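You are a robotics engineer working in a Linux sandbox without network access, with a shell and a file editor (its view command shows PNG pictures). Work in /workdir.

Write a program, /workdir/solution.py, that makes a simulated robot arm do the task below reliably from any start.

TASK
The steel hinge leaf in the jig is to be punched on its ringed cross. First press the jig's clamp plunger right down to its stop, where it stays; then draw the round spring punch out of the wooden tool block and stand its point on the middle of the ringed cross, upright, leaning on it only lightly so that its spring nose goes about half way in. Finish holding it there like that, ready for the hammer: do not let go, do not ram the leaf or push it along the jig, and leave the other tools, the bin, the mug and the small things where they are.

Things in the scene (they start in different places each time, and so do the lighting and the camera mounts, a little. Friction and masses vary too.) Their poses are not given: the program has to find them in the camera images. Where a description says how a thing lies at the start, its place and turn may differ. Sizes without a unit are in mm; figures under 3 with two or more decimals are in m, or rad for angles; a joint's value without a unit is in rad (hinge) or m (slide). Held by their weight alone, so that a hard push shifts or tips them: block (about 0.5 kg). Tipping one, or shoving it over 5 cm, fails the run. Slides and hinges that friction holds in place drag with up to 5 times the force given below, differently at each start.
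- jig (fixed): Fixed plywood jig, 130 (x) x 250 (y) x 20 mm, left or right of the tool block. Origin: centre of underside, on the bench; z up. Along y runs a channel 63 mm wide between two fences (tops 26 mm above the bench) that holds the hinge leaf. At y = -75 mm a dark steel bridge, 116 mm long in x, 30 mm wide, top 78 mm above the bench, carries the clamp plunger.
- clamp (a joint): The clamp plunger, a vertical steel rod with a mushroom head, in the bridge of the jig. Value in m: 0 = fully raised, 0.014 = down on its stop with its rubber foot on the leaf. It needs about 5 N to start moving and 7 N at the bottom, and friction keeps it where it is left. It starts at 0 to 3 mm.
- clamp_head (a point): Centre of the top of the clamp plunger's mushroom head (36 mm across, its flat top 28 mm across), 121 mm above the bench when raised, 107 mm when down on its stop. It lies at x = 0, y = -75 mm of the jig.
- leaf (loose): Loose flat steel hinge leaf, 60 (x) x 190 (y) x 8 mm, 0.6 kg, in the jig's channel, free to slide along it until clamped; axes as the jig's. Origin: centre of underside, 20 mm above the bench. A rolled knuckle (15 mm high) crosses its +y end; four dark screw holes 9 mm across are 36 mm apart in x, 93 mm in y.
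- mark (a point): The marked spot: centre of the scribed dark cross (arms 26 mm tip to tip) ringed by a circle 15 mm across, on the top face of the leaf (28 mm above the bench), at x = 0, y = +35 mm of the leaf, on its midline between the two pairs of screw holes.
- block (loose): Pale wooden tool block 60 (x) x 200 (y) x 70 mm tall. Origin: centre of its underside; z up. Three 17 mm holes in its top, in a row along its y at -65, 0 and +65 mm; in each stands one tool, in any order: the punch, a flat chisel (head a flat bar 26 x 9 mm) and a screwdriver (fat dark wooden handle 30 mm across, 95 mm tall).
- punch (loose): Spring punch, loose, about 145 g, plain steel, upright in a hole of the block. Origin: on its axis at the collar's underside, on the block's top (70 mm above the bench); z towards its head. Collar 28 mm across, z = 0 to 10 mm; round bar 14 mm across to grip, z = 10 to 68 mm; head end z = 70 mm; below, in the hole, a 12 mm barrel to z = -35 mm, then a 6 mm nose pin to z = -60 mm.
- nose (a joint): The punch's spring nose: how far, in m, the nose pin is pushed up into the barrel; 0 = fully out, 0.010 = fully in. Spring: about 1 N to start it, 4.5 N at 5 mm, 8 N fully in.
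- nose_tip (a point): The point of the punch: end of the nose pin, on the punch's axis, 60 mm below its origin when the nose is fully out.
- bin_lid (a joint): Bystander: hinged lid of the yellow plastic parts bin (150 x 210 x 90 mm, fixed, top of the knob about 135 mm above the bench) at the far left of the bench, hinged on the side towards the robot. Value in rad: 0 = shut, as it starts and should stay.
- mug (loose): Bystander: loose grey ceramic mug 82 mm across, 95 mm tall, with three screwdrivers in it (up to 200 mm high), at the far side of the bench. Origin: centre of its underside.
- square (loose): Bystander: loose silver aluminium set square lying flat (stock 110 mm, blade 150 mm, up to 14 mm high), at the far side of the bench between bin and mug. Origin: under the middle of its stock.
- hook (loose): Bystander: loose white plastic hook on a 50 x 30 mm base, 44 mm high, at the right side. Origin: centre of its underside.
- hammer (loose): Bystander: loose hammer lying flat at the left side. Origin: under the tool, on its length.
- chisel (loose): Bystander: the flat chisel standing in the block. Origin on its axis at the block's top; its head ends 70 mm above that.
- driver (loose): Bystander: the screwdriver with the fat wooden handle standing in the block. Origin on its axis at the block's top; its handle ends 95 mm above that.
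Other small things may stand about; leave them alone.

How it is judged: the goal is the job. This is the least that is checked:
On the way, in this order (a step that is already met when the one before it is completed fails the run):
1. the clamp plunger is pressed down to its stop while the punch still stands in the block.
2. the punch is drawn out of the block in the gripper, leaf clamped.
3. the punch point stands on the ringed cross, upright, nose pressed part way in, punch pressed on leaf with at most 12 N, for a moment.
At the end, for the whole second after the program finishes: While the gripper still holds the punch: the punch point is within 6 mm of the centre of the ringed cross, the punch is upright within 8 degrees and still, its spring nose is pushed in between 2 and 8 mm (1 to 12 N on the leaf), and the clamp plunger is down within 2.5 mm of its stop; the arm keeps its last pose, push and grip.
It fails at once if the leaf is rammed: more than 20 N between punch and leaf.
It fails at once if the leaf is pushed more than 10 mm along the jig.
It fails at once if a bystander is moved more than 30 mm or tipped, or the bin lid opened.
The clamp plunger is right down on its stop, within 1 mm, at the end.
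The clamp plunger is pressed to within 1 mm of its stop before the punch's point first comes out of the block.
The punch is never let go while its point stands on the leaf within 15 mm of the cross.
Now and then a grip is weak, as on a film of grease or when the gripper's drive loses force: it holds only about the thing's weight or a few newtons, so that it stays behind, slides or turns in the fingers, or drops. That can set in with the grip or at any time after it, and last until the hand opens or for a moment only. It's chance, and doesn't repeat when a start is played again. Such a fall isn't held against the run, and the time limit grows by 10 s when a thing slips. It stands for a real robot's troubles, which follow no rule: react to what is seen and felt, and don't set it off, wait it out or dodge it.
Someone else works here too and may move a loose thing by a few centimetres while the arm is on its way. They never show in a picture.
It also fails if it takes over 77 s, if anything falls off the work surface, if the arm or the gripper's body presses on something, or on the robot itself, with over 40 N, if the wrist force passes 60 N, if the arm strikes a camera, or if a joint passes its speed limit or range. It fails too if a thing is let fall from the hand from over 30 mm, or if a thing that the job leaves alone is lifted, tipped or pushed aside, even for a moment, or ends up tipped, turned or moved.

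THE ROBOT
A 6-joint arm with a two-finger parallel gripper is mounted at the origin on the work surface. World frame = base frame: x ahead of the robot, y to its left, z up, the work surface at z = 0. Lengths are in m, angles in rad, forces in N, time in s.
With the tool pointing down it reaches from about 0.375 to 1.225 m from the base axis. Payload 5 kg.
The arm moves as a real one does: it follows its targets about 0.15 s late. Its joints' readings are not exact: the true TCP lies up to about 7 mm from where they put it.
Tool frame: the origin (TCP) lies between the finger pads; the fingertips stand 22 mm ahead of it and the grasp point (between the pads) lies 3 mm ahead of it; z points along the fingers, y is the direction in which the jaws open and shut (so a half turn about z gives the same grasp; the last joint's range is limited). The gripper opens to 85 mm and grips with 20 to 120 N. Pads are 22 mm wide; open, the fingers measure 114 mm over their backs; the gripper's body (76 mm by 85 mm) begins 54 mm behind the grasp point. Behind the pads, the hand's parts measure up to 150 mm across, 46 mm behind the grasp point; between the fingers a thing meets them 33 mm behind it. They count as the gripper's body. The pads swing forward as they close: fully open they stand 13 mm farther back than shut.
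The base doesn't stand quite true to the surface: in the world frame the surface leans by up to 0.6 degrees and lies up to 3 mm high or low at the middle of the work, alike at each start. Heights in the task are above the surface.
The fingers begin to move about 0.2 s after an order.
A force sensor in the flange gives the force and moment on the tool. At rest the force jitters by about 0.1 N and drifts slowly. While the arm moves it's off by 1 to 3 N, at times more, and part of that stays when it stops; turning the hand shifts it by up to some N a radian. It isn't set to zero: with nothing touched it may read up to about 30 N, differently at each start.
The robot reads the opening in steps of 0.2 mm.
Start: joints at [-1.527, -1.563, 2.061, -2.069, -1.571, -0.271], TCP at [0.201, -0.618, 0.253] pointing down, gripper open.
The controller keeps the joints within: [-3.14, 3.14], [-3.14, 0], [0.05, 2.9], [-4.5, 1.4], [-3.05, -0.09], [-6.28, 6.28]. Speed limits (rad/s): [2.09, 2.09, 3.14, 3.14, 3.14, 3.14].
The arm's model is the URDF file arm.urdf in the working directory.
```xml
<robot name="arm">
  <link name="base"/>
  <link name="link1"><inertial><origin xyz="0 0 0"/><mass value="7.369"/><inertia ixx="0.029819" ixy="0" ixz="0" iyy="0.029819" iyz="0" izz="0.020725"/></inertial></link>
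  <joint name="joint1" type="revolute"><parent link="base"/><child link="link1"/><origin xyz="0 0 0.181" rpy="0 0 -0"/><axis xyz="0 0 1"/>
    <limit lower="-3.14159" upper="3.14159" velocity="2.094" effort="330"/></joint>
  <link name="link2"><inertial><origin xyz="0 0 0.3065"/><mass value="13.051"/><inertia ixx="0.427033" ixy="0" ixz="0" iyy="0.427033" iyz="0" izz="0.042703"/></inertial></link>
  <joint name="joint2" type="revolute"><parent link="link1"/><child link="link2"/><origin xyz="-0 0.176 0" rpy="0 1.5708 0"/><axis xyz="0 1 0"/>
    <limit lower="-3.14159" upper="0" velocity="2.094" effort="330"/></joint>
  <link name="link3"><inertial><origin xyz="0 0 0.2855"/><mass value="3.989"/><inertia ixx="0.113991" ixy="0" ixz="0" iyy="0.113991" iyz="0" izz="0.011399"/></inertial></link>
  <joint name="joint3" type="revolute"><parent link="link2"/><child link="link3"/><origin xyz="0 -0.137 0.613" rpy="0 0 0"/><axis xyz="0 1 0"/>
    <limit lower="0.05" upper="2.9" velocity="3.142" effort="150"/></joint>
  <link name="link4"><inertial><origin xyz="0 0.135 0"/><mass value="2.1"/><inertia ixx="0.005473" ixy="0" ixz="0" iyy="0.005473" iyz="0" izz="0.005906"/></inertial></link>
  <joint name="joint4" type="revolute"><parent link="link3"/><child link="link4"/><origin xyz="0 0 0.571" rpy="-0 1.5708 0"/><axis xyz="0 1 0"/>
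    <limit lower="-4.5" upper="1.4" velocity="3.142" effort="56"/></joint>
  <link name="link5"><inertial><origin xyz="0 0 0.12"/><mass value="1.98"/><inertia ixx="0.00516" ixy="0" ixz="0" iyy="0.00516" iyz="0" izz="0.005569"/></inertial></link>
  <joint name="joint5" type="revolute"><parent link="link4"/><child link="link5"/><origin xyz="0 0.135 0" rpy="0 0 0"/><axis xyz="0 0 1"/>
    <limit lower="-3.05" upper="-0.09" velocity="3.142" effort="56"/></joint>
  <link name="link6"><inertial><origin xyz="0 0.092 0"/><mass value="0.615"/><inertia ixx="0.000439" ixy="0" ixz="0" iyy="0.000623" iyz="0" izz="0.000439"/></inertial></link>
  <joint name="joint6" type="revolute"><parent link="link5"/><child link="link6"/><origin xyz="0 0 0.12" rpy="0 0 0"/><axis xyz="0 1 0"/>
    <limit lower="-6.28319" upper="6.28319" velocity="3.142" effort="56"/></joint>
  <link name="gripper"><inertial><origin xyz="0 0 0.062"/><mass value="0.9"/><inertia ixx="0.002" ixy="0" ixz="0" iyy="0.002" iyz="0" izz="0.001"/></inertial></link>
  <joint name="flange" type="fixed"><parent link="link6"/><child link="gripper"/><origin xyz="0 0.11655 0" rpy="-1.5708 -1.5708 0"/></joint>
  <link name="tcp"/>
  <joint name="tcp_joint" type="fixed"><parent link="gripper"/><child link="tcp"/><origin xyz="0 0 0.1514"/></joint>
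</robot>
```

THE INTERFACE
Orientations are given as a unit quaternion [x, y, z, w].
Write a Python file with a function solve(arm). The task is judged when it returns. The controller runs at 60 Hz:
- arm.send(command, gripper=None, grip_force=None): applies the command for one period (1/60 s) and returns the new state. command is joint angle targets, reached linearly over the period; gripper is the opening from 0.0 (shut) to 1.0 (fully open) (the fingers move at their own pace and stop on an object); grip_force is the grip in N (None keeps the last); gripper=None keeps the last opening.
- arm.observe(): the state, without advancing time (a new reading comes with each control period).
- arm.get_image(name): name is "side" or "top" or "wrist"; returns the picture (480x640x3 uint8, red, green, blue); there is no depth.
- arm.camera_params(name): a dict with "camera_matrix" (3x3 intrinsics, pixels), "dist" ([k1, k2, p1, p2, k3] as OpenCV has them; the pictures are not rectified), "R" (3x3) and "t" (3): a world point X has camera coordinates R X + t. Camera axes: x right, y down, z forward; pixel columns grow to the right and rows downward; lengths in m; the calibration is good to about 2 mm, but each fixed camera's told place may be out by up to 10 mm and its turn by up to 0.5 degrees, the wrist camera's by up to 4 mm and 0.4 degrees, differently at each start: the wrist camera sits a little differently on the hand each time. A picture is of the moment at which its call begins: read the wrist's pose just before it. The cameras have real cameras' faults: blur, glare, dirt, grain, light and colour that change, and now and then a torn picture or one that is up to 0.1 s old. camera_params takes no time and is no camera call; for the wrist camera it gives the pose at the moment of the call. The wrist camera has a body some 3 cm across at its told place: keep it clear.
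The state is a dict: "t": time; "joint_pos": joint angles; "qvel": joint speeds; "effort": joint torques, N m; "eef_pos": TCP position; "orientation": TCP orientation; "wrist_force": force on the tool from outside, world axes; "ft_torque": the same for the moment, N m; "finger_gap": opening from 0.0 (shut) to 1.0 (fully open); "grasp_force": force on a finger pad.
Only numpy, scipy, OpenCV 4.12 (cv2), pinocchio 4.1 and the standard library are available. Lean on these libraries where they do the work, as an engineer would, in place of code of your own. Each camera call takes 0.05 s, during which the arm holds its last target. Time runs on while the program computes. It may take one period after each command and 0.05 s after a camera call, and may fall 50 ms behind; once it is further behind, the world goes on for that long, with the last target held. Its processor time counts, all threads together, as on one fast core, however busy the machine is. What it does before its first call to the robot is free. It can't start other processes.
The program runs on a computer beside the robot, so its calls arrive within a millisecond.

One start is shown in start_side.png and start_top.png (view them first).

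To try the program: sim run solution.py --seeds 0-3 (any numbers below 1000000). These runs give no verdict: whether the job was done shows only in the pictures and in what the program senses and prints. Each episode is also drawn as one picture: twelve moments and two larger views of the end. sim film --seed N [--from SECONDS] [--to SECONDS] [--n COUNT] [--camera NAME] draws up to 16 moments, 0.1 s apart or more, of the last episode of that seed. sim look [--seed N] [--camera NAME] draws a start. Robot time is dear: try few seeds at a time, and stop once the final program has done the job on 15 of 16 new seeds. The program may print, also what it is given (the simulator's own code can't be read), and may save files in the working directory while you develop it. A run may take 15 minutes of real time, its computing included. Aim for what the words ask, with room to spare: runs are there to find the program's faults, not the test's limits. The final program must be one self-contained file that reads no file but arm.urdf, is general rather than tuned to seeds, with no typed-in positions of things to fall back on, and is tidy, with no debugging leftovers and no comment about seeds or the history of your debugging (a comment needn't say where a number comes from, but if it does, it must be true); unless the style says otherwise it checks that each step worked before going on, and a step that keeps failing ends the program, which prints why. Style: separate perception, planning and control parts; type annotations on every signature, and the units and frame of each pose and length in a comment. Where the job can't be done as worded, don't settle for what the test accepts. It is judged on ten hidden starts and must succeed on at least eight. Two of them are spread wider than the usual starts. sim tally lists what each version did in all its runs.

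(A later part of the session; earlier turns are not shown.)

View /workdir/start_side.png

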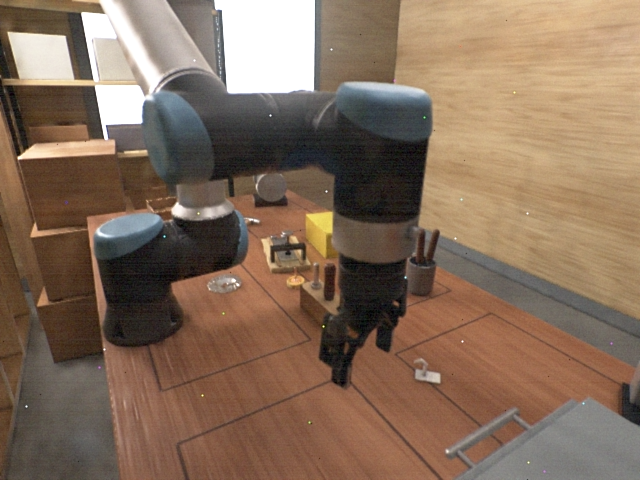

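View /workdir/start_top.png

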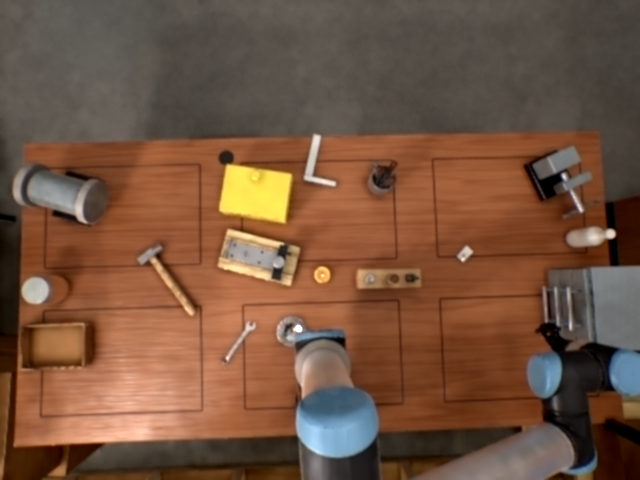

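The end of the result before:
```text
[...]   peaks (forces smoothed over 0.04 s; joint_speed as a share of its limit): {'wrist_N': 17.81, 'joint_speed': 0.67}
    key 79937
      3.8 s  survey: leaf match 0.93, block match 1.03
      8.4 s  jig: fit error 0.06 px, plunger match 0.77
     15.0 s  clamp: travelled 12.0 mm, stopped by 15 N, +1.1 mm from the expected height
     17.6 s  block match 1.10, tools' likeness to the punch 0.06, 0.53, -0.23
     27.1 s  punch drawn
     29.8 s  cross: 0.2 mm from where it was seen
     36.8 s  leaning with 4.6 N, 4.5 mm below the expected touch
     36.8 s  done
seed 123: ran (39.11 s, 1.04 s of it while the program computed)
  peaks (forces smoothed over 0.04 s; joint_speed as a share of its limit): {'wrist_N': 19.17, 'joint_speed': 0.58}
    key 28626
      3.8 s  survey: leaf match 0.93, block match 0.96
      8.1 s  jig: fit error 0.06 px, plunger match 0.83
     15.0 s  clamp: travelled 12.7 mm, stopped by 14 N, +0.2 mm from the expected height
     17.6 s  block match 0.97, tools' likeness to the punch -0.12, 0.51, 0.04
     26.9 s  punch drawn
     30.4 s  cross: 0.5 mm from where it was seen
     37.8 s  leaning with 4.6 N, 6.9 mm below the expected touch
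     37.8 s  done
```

```bash
cd /workdir; grep -nE "^(def|class) |^    def " solution.py | awk -F'(' '{print $1}' | tr '\n' ';' ; sed -n 395,475p solution.py
```

```bash
cd /workdir; sed -n 575,1010p solution.py
```

```text
53:class StepFailed;57:class PunchLost;64:def pose;73:def about;78:def apply;83:def shifted;88:def yaw_of;93:def wrap;98:def lattice;103:def span;109:def circle;122:class View:;132:    def camera;137:    def log;145:    def green;150:    def warmth;155:    def edges;160:    def texture;165:    def project;171:    def sample;176:    def edge_support;182:    def rectify;192:def edge_field;200:def map_coordinates;206:def map_peak;216:def correlate;222:def leaf_template;235:def dark_details;242:def find_leaf;259:def leaf_pixels;278:def fit_leaf;284:    def nudge;287:    def errors;302:def find_plunger;311:def find_block;346:class Standing:;354:    def likeness;359:def fit_standing;377:class Slip:;385:class GripTracker:;388:    def __init__;403:    def motions;411:    def measure;431:def find_new_rods;458:def lying_support;476:def fit_lying;482:    def axes_of;486:    def scores_of;502:def find_lying;520:def at_rest;533:class HeightMap:;538:    def __init__;561:    def clearance;577:def hand_down;582:def at_height;587:def survey_poses;592:def look_pose;598:def crosswise_yaw;603:def grasp_yaw;609:def carry_route;618:def holding_pose;630:def hand_points;640:def lying_grasp;652:def centred;658:def plan_pickup;664:    def room;667:    def feasible;687:def blend;695:def straight_path;705:class Kinematics:;712:    def __init__;717:    def forward;722:    def inverse;737:    def trace;754:    def wrist_underside;760:    def follow;773:class Robot:;776:    def __init__;789:    def tool;794:    def target;799:    def height;804:    def gap;808:    def force;812:    def send;818:    def wait;823:    def settle;831:    def zero_force;837:    def set_jaws;841:    def wait_for_jaws;850:    def step;854:    def halt;860:    def move;872:    def move_until_touch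;876:    def look;885:def press_to_stop;910:def lean;931:class Job:;938:    def __init__;948:    def bench;953:    def mark;958:    def point;962:    def note;966:    def run;984:    def rise;989:    def holding;993:    def firm;997:    def keep_hold;1004:    def close_jaws;1017:    def open_jaws;1022:    def carry;1027:    def slipped;1039:    def survey;1057:    def spot_block;1063:    def inspect_jig;1085:    def press_clamp;1112:    def fetch_from_block;1136:    def find_punch;1170:    def draw_punch;1205:    def put_back;1215:    def find_dropped;1241:    def fetch_from_bench;1265:    def relocate_leaf;1276:    def stand_punch;1303:def solve;        head = lattice(span(0.0077, 0.0007), span(0.0056, 0.0007), np.array([PUNCH_HEAD - 0.001]))
        collar = lattice(np.arange(0.005, 0.016, 0.0008), span(0.008, 0.001), np.array([0.009]))
        head = head[np.hypot(head[:, 0], head[:, 1]) < 0.008]
        collar = collar[abs(np.hypot(collar[:, 0], collar[:, 1]) - 0.012) < 0.0035]
        self.patches = [origin + patch @ basis for patch in (head, collar)]     # tool frame, m
        self.patterns = [reference.sample(reference.texture, apply(reference.tool, patch)).ravel()
                         for patch in self.patches]

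    def motions(self, slips: Array) -> Array:
        """Motions (tool frame) for rows of slide towards the point (m) and turn about tool y (rad)."""
        turns = Rotation.from_rotvec(slips[:, 1:] * [0, 1, 0])
        out = np.tile(np.eye(4), (len(slips), 1, 1))
        out[:, :3, :3] = turns.as_matrix()
        out[:, :3, 3] = -slips[:, :1] * turns.apply(self.grip[:3, 2])
        return out

    def measure(self, view: View) -> Slip | None:
        """The slip that best explains the picture, or None if the picture is too unclear."""
        def best(slips: Array) -> tuple[float, Array]:
            world = (view.tool @ self.motions(slips)).astype(np.float32)
            scores = np.zeros(len(slips))
            for patch, pattern in zip(self.patches, self.patterns):
                points = patch.astype(np.float32) @ world[:, :3, :3].transpose(0, 2, 1) + world[:, None, :3, 3]
                seen = view.sample(view.texture, points).reshape(len(slips), -1)
                scores += 0.5 * seen @ pattern / (np.linalg.norm(seen, axis=1) * np.linalg.norm(pattern) + 1e-6)
            choice = np.argmax(scores - 0.2 * abs(slips[:, 1]))
            return float(scores[choice]), slips[choice]

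        _, rough = best(lattice(np.arange(-0.012, 0.042, 0.001), span(0.4, 0.02)))
        match, slip = best(rough + lattice(span(0.001, 0.00025), span(0.02, 0.005)))
        if match < 0.4:
            return None
        slip = slip * (abs(slip) > [0.003, np.radians(2)])      # less is the measurement's scatter
        return Slip(slip[0], slip[1], self.motions(slip[None])[0] @ self.grip)


def find_new_rods(before: Sequence[View], after: Sequence[View], centre: Array) -> list[Array]:
    """Poses (world frame, m; long side on y) of punch-sized changes on which all views agree.

    Searches about `centre` (world frame, m), at its height.
    """
    half, cell = (0.3, 0.36), 0.003
    changes = []
    for old, new in zip(before, after):
        difference = new.rectify(new.log - old.log, pose(centre), half, cell)
        changes.append(np.linalg.norm(difference - cv2.blur(difference, (41, 41)), axis=2))
    change = np.min(changes, 0)
    change /= change + 0.2
    yaws = np.radians(np.arange(0, 180, 10))
    maps = []
    for yaw in yaws:
        x, y = map_coordinates((0.066, 0.066), cell, yaw)
        rod, flanks = (abs(x) < 0.008) & (abs(y) < 0.06), (abs(abs(x) - 0.025) < 0.007) & (abs(y) < 0.06)
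        maps.append(correlate(change, rod / rod.sum() - flanks / flanks.sum()))
    scores, rods = np.max(maps, 0), []
    for _ in range(2):
        col, row = cv2.minMaxLoc(scores)[3]
        yaw = yaws[np.argmax([m[row, col] for m in maps])]
        rods.append(pose(centre + map_peak(scores, cell)[1], about(UP, yaw)))
        cv2.circle(scores, (col, row), round(0.08 / cell), 0.0, -1)
    return rods


def lying_support(view: View, origins: Array, axes: Array) -> Array:
    """How well a punch seen from the side fits; rows of origins (m) and axes, world frame."""
    parts = ((0.007, 0.014, 0.066, 9), (0.014, 0.002, 0.008, 2), (0.006, -0.033, -0.004, 5),
             (0.003, -0.056, -0.039, 4))        # radius, from, to (m along punch z), samples
    sides = np.array([[0, side * radius, z] for side in (-1, 1) for radius, start, end, count in parts
                      for z in np.linspace(start, end, count)])
    radial, tangent = circle(np.radians(span(60, 30)))
    rims = [radius * radial + z * UP for radius, z in ((0.014, 0.0005), (0.014, 0.0095), (0.006, PUNCH_HEAD))]
    across = np.cross(axes, view.camera[:3, 3] - origins)
    across /= np.linalg.norm(across, axis=1, keepdims=True)
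    bases = np.stack([np.cross(across, axes), across, axes], 1)
    tangents = np.vstack([np.tile(UP, (len(sides), 1)), *[tangent] * len(rims)])
    outline = view.edge_support(origins[:, None] + np.vstack([sides, *rims]) @ bases, tangents @ bases)
    inner, outer = (view.sample(view.warmth, origins[:, None] + points @ bases) for points in
                    (sides * [1, 0.35, 1], sides + np.sign(sides) * [0, 0.002, 0]))
    return 0.6 * outline.mean(1) + 0.4 * np.tanh((outer - inner) / 0.15).mean(1)
```

```text


def hand_down(position: Array, yaw: float) -> Array:
    """Tool pose (world frame, m), fingers down, with tool x at heading `yaw` (rad)."""
    return pose(position, about(UP, yaw) @ np.diag([1.0, -1.0, -1.0]))


def at_height(point: Array, height: float) -> Array:
    """The point (world frame, m) with its z replaced by `height` (m)."""
    return np.array([point[0], point[1], height])


def survey_poses() -> list[Array]:
    """Tool poses (world frame, m) that together overlook the bench in front of the robot."""
    return [hand_down(np.array([0.44, y, 0.45]), 0.0) for y in (-0.17, 0.17)]


def look_pose(point: Array, yaw: float) -> Array:
    """Tool pose over a point (world frame, m) at heading `yaw` (rad), kept off the arm's base."""
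    outwards = max(1.0, 0.36 / np.hypot(point[0], point[1]))
    return hand_down(at_height(outwards * point, LOOK_HEIGHT), yaw)


def crosswise_yaw(frame: Array) -> float:
    """Hand heading (rad) along the x axis of a world pose, camera away from the robot."""
    return wrap(yaw_of(frame), np.pi)


def grasp_yaw(block: Array) -> float:
    """Hand heading (rad) at which the jaws open across the block's row of tools."""
    yaw = crosswise_yaw(block)
    return yaw + np.copysign(np.pi / 2, block[1, 3])


def carry_route(block: Array, start: Array, goal: Array) -> list[Array]:
    """Waypoints (world frame, m) for the point that lead round the other tools in the block."""
    here, there = apply(np.linalg.inv(block), np.array([start, goal]))
    side = np.copysign(0.05, there[0])
    end = np.clip(there[1], -0.11, 0.11)
    corners = apply(block, np.array([[side, here[1], 0.0], [side, end, 0.0]]))
    return [at_height(point, start[2]) for point in (*corners, goal)]


def holding_pose(point: Array, grip: Array, like: Array) -> Array:
    """Tool pose (world frame, m) that stands the punch upright with its point at `point`.

    `grip` is the punch's pose in the tool frame; the hand turns as little as it can from
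    the tool pose `like`.
    """
    upright, _ = Rotation.align_vectors([UP], [(like @ grip)[:3, 2]])
    rotation = upright.as_matrix() @ like[:3, :3]
    return pose(point - rotation @ apply(grip, PUNCH_TIP * UP), rotation)


@cache
def hand_points() -> Array:
    """Points (tool frame, m) that fill the half-open hand, its camera and the wrist behind it."""
    boxes = ((0.0, 0.011, 0.030, -0.020, 0.012), (0.0, 0.019, 0.045, -0.035, -0.020),
             (0.0, 0.019, 0.068, -0.080, -0.035), (0.0, 0.038, 0.043, -0.150, -0.051),
             (0.066, 0.020, 0.035, -0.140, -0.100), (0.0, 0.055, 0.055, -0.320, -0.150))
    return np.vstack([lattice(*(np.linspace(low, high, int((high - low) / 0.014) + 2) for low, high in
                                ((x - half_x, x + half_x), (-half_y, half_y), (back, front))))
                      for x, half_x, half_y, back, front in boxes])


def lying_grasp(punch: Array, tilt: float, along: float) -> Array:
    """Tool pose (world frame, m) that grips the bar of a lying punch at `along` (m, punch z).

    The hand leans by `tilt` (rad) towards the head, camera uppermost, so that it still points
    downwards once the punch is stood up. The pads' lowest corner reaches 7 mm below the axis.
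    """
    to_point = -punch[:3, 2]
    rotation = hand_down(np.zeros(3), np.arctan2(to_point[1], to_point[0]))[:3, :3] @ about([0, 1, 0], tilt)
    corner = apply(punch, along * UP) - 0.007 * UP + 0.011 * np.cos(2 * tilt) * -to_point
    return pose(corner - rotation @ [-0.011, 0.0, FINGERTIP], rotation)


def centred(grip: Array) -> Array:
    """The punch's pose (tool frame, m) once the closing jaws have pushed it into their mid-plane."""
    swing, _ = Rotation.align_vectors([grip[:3, 2] * [1, 0, 1]], [grip[:3, 2]])
    return pose(grip[:3, 3] * [1, 0, 1], swing.as_matrix() @ grip[:3, :3])


def plan_pickup(punch: Array, mark: Array, obstacles: HeightMap, kinematics: Kinematics,
                joints: Array) -> tuple[list[Array], list[Array]]:
    """Tool poses (world frame, m) that lead to a lying punch, and from there to above `mark`.

    `joints` (rad) is where the arm is now. The ways are checked for reach and clearance.
    """
    def room(tool: Array) -> float:
        return obstacles.clearance(apply(tool, hand_points()))

    def feasible(waypoints: Sequence[Array]) -> bool:
        rows = kinematics.trace(waypoints, joints)
        return bool(rows) and all(obstacles.clearance(kinematics.wrist_underside(row)) > 0.04 for row in rows)

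    for tilt, along in lattice(np.radians([45, 35, 25, 15]), np.array([0.04, 0.03, 0.052])):
        grasp = lying_grasp(punch, tilt, along)
        above = pose(at_height(grasp[:3, 3], LOOK_HEIGHT + 0.06), grasp[:3, :3])
        if room(grasp) < 0.002 or not feasible([above, grasp]):
            continue
        grip = np.linalg.inv(grasp) @ punch
        upright = holding_pose(mark, grip, grasp)
        stands = [(turn, holding_pose(mark, grip, pose(rotation=about(UP, turn)) @ upright))
                  for turn in np.radians(np.arange(-165, 166, 15))]
        for _, stand in sorted(stands, key=lambda item: 0.005 * abs(item[0]) - min(room(item[1]), 0.04)):
            onward = [above, pose(at_height(stand[:3, 3], above[2, 3]), stand[:3, :3]), shifted(stand, 0.06 * UP)]
            if room(stand) > 0.015 and feasible([*onward, stand]):
                return [above, shifted(grasp, 0.045 * UP), grasp], onward
    raise StepFailed("the dropped punch lies where the hand cannot get at it")


def blend(start: Array, goal: Array, shares: Array) -> list[Array]:
    """Poses (world frame, m) at the given shares of the straight way from start to goal."""
    turn = Rotation.from_matrix(goal[:3, :3] @ start[:3, :3].T).as_rotvec()
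    rotations = Rotation.from_rotvec(shares[:, None] * turn).as_matrix() @ start[:3, :3]
    return [pose(start[:3, 3] + share * (goal[:3, 3] - start[:3, 3]), rotation)
            for share, rotation in zip(shares, rotations)]


def straight_path(start: Array, goal: Array, speed: float) -> list[Array]:
    """One tool pose (world frame, m) a period, at up to `speed` (m/s), with smooth ramps."""
    distance = np.linalg.norm(goal[:3, 3] - start[:3, 3])
    angle = Rotation.from_matrix(goal[:3, :3] @ start[:3, :3].T).magnitude()
    cruise = max(distance / speed, angle / 1.6, PERIOD)
    ramp = np.clip(np.sqrt(distance + 0.2 * angle), 0.15, 0.55)
    rates = np.convolve(np.ones(int(np.ceil(cruise / PERIOD))), np.hanning(round(ramp / PERIOD) + 2)[1:-1])
    return blend(start, goal, np.cumsum(rates) / rates.sum())


class Kinematics:
    """Forward and inverse kinematics of the TCP."""

    LOWER = np.array([-3.14, -3.14, 0.05, -4.5, -3.05, -6.28]) + 0.03    # rad
    UPPER = np.array([3.14, 0.0, 2.9, 1.4, -0.09, 6.28]) - 0.03          # rad
    SPEED = 0.75 * np.array([2.09, 2.09, 3.14, 3.14, 3.14, 3.14])        # rad/s

    def __init__(self) -> None:
        self.model = pin.buildModelFromUrdf("arm.urdf")
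        self.data = self.model.createData()
        self.tcp = self.model.getFrameId("tcp")

    def forward(self, joints: Array) -> Array:
        """Tool pose (world frame, m) at the joint angles (rad)."""
        pin.framesForwardKinematics(self.model, self.data, joints)
        return self.data.oMf[self.tcp].homogeneous.copy()

    def inverse(self, tool: Array, near: Array) -> Array:
        """Joint angles (rad) close to `near` for a tool pose (world frame, m)."""
        joints = near.copy()
        for _ in range(40):
            now = self.forward(joints)
            error = np.r_[tool[:3, 3] - now[:3, 3], pin.log3(tool[:3, :3] @ now[:3, :3].T)]
            if np.linalg.norm(error) < 1e-6:
                if np.all((self.LOWER < joints) & (joints < self.UPPER)):
                    return joints
                break
            jacobian = pin.computeFrameJacobian(self.model, self.data, joints, self.tcp, pin.LOCAL_WORLD_ALIGNED)
            change = np.linalg.solve(jacobian, error)
            joints += change * min(1.0, 0.3 / abs(change).max())
        raise StepFailed(f"the arm cannot reach {tool[:3, 3].round(3)} m")

    def trace(self, waypoints: Sequence[Array], joints: Array) -> list[Array]:
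        """Joint angles (rad) sampled along straight moves through tool poses (world frame, m).

        Empty if the way is out of reach, folds the arm up or nears the wrist's singularity.
        """
        rows = []
        for goal in waypoints:
            for tool in blend(self.forward(joints), goal, np.linspace(0.1, 1.0, 10)):
                try:
                    joints = self.inverse(tool, joints)
                except StepFailed:
                    return []
                if joints[2] > 2.7 or abs(np.sin(joints[4])) < 0.3:
                    return []
                rows.append(joints)
        return rows

    def wrist_underside(self, joints: Array) -> Array:
        """Points (world frame, m) beneath the three wrist housings at the joint angles (rad)."""
        self.forward(joints)
        centres = np.array([self.data.oMi[index].translation for index in (4, 5, 6)])
        return (centres[:, None] + lattice(span(0.06, 0.03), span(0.06, 0.03), np.array([-0.08]))).reshape(-1, 3)

    def follow(self, path: Sequence[Array], start: Array) -> Array:
        """Joint angles (rad), one row a period, along tool poses; slowed to the speed limits."""
        rows = [start]
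        for tool in path:
            rows.append(self.inverse(tool, rows[-1]))
        stretch = max(1.0, (abs(np.diff(rows, axis=0)) / (self.SPEED * PERIOD)).max())
        times = np.linspace(0, len(path), int(np.ceil(len(path) * stretch)) + 1)[1:]
        return np.column_stack([np.interp(times, np.arange(len(rows)), column) for column in np.transpose(rows)])


# ----------------------------------------------------------------------------
# Control
# ----------------------------------------------------------------------------
class Robot:
    """Moves the arm and reads its senses."""

    def __init__(self, arm: Any) -> None:
        self.arm = arm
        self.kinematics = Kinematics()
        self.state = arm.observe()
        self.joints = np.array(self.state["joint_pos"])     # last command, rad
        self.opening, self.grip_force = FULL_OPENING, 40.0  # orders to the hand: m, N
        self.forces: deque[Array] = deque(maxlen=60)        # latest readings, world axes, N
        self.force_zero = np.zeros(3)                       # world axes, N
        told = arm.camera_params("wrist")
        self.intrinsics, self.distortion = np.array(told["camera_matrix"]), np.array(told["dist"])
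        self.mount = np.linalg.inv(pose(told["t"], told["R"]) @ self.tool)   # camera pose, tool frame, m

    @property
    def tool(self) -> Array:
        """Measured tool pose (world frame, m)."""
        return pose(self.state["eef_pos"], Rotation.from_quat(self.state["orientation"]).as_matrix())

    @property
    def target(self) -> Array:
        """Commanded tool pose (world frame, m)."""
        return self.kinematics.forward(self.joints)

    @property
    def height(self) -> float:
        """Measured TCP height (world frame, m)."""
        return float(self.state["eef_pos"][2])

    @property
    def gap(self) -> float:
        """Opening of the jaws (m)."""
        return self.state["finger_gap"] * FULL_OPENING

    def force(self, readings: int = 3) -> Array:
        """Mean force on the tool since zeroing, over the latest readings (world axes, N)."""
        return np.mean(list(self.forces)[-readings:], 0) - self.force_zero

    def send(self, joints: Array) -> None:
        """Command joint angles (rad) for one period, with the standing orders to the hand."""
        self.joints = joints
        self.state = self.arm.send(joints, gripper=self.opening / FULL_OPENING, grip_force=self.grip_force)
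        self.forces.append(np.array(self.state["wrist_force"]))

    def wait(self, seconds: float) -> None:
        """Hold the last command."""
        for _ in range(round(seconds / PERIOD)):
            self.send(self.joints)

    def settle(self) -> None:
        """Wait for the arm to catch up with its command and come to rest."""
        self.wait(0.2)
        for _ in range(30):
            if abs(np.array(self.state["qvel"])).max() < 0.004:
                return
            self.wait(PERIOD)

    def zero_force(self) -> None:
        """Take the force felt at rest as zero."""
        self.settle()
        self.wait(0.2)
        self.force_zero = self.force_zero + self.force(12)

    def set_jaws(self, opening: float, grip: float = 40.0) -> None:
        """Order an opening (m) and a grip (N) without waiting for the fingers."""
        self.opening, self.grip_force = opening, grip

    def wait_for_jaws(self) -> None:
        """Wait until the fingers have stopped."""
        self.wait(0.35)
        for _ in range(12):
            before = self.gap
            self.wait(0.1)
            if abs(self.gap - before) < 0.0003:
                return

    def step(self, offset: Array) -> None:
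        """Shift the commanded pose by `offset` (world frame, m) over one period."""
        self.send(self.kinematics.inverse(shifted(self.target, offset), self.joints))

    def halt(self) -> None:
        """Stop where the arm is, giving up the part of the command it has not yet followed."""
        here = np.array(self.state["joint_pos"])
        for joints in np.linspace(self.joints, here, 4)[1:]:
            self.send(joints)

    def move(self, goal: Array, speed: float = 0.4, stop: Callable[[], bool] | None = None) -> bool:
        """Go straight to a tool pose (world frame, m) at up to `speed` (m/s).

        Returns False if `stop` cut the move short.
        """
        for joints in self.kinematics.follow(straight_path(self.target, goal, speed), self.joints):
            self.send(joints)
            if stop is not None and stop():
                self.halt()
                return False
        return True

    def move_until_touch(self, goal: Array, speed: float, limit: float) -> bool:
        """As `move`, stopping at a force of `limit` (N); returns True if something was touched."""
        return not self.move(goal, speed, lambda: bool(np.linalg.norm(self.force()) > limit))

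    def look(self) -> View:
        """A picture at rest: the median of three, which removes grain and a torn or old one."""
        self.settle()
        a, b, c = (self.arm.get_image("wrist") for _ in range(3))
        self.state = self.arm.observe()
        image = np.maximum(np.minimum(a, b), np.minimum(np.maximum(a, b), c))
        return View(image, self.intrinsics, self.distortion, self.tool, self.mount)


def press_to_stop(robot: Robot, lowest: float) -> float:
    """Push down until a sliding part meets its stop; returns how far it travelled (m).

    The stop shows as a rise above the drag felt while sliding. The TCP goes no lower
    than `lowest` (world z, m), and gives way sideways so that no side load builds up.
    """
    touched: float | None = None
    drag = 0.0
    while robot.target[2, 3] > lowest:
        force = robot.force(2)
        if touched is None and force[2] > 2.5:
            touched = robot.height
        elif touched is not None and force[2] < 1.0:
            touched = None
        travel = 0.0 if touched is None else touched - robot.height
        if 0.002 < travel < 0.0095:
            drag = max(drag, robot.force(6)[2])
        if (travel > 0.0095 and force[2] > 1.15 * drag + 7) or np.linalg.norm(force) > 47:
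            return travel
        speed = 0.007 if travel < 0.0085 and force[2] < 25 else 0.003
        give = 0.0 if touched is None else 1e-4    # m/s for each N of side load
        robot.step(np.r_[give * force[:2], -speed] * PERIOD)
    return 0.0


def lean(robot: Robot, lowest: float, holding: Callable[[], bool]) -> bool:
    """Lower the punch until its spring steadily pushes back with NOSE_FORCE.

    The TCP goes no lower than `lowest` (world z, m). Returns whether that force was reached.
    """
    steady = 0.0
    deadline = robot.state["t"] + 12.0
    while holding() and robot.height > lowest and robot.state["t"] < deadline:
        missing = NOSE_FORCE - robot.force(8)[2]
        close = abs(missing) < (0.7 if steady else 0.3)
        steady = steady + PERIOD if close else 0.0
        if steady > 0.5:
            return True
        speed = 0.0 if close else np.clip(2.0 * missing / NOSE_RATE, -0.02, 0.008)
        robot.step(-speed * PERIOD * UP)
    return False


# ----------------------------------------------------------------------------
# The job
# ----------------------------------------------------------------------------
class Job:
    """The steps of the job, each checked before the next."""

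    OPENING = 0.038                 # m between the jaws on the way to the punch
    GRIP, MAX_GRIP = 80.0, 120.0    # N
    PUNCH_LIKENESS = 0.25           # least `Standing.likeness` that is taken for the punch

    def __init__(self, robot: Robot) -> None:
        self.robot = robot
        self.overview: list[View] = []          # pictures of the bench before anything is touched
        self.leaf = np.eye(4)                   # pose, world frame, m
        self.block = np.eye(4)                  # pose, world frame, m
        self.plunger = np.zeros(3)              # centre of its head, world frame, m
        self.grip = np.eye(4)                   # punch pose, tool frame, m
        self.tracker: GripTracker | None = None

    @property
    def bench(self) -> float:
        """Height of the bench at the jig (world z, m)."""
        return self.leaf[2, 3] - LEAF_TOP

    @property
    def mark(self) -> Array:
        """Centre of the cross (world frame, m)."""
        return apply(self.leaf, MARK)

    @property
    def point(self) -> Array:
        """Where the punch's point is commanded to be (world frame, m)."""
        return apply(self.robot.target @ self.grip, PUNCH_TIP * UP)

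    def note(self, text: str) -> None:
        """Print a line of progress."""
        print(f"{self.robot.state['t']:5.1f} s  {text}")

    def run(self) -> None:
        """Do the whole job."""
        self.survey()
        self.inspect_jig()
        self.press_clamp()
        fetch = self.fetch_from_block
        for _ in range(3):
            try:
                fetch()
                self.stand_punch()
                return
            except PunchLost:
                self.note("the punch has dropped")
                fetch = self.fetch_from_bench
        raise StepFailed("the punch keeps dropping")

    # -- the hand ------------------------------------------------------------

    def rise(self) -> None:
        """Lift the hand straight up, clear of everything on the bench."""
        target = self.robot.target
        self.robot.move(shifted(target, max(0.0, LOOK_HEIGHT - target[2, 3]) * UP), 0.25)

    def holding(self) -> bool:
        """Whether the jaws stand apart as on the punch's bar; the fingers flex by some mm."""
        return 0.004 < self.robot.gap < 0.017

    def firm(self) -> bool:
        """Whether the pads press on the punch about as hard as they should."""
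        return self.holding() and self.robot.state["grasp_force"] > 0.8 * self.GRIP

    def keep_hold(self) -> bool:
        """Squeeze harder if the grip has gone weak; returns whether the punch is still there."""
        if self.holding() and not self.firm() and self.robot.grip_force < self.MAX_GRIP:
            self.note("the grip has gone weak: squeezing harder")
            self.robot.set_jaws(0.0, self.MAX_GRIP)
        return self.holding()

    def close_jaws(self) -> bool:
        """Grip the punch where it rests, anew if the grip feels weak; True if it is held."""
        for attempt in range(3):
            if attempt:
                self.note("the grip feels weak: gripping anew")
                self.open_jaws()
            self.robot.set_jaws(0.0, self.GRIP)
```

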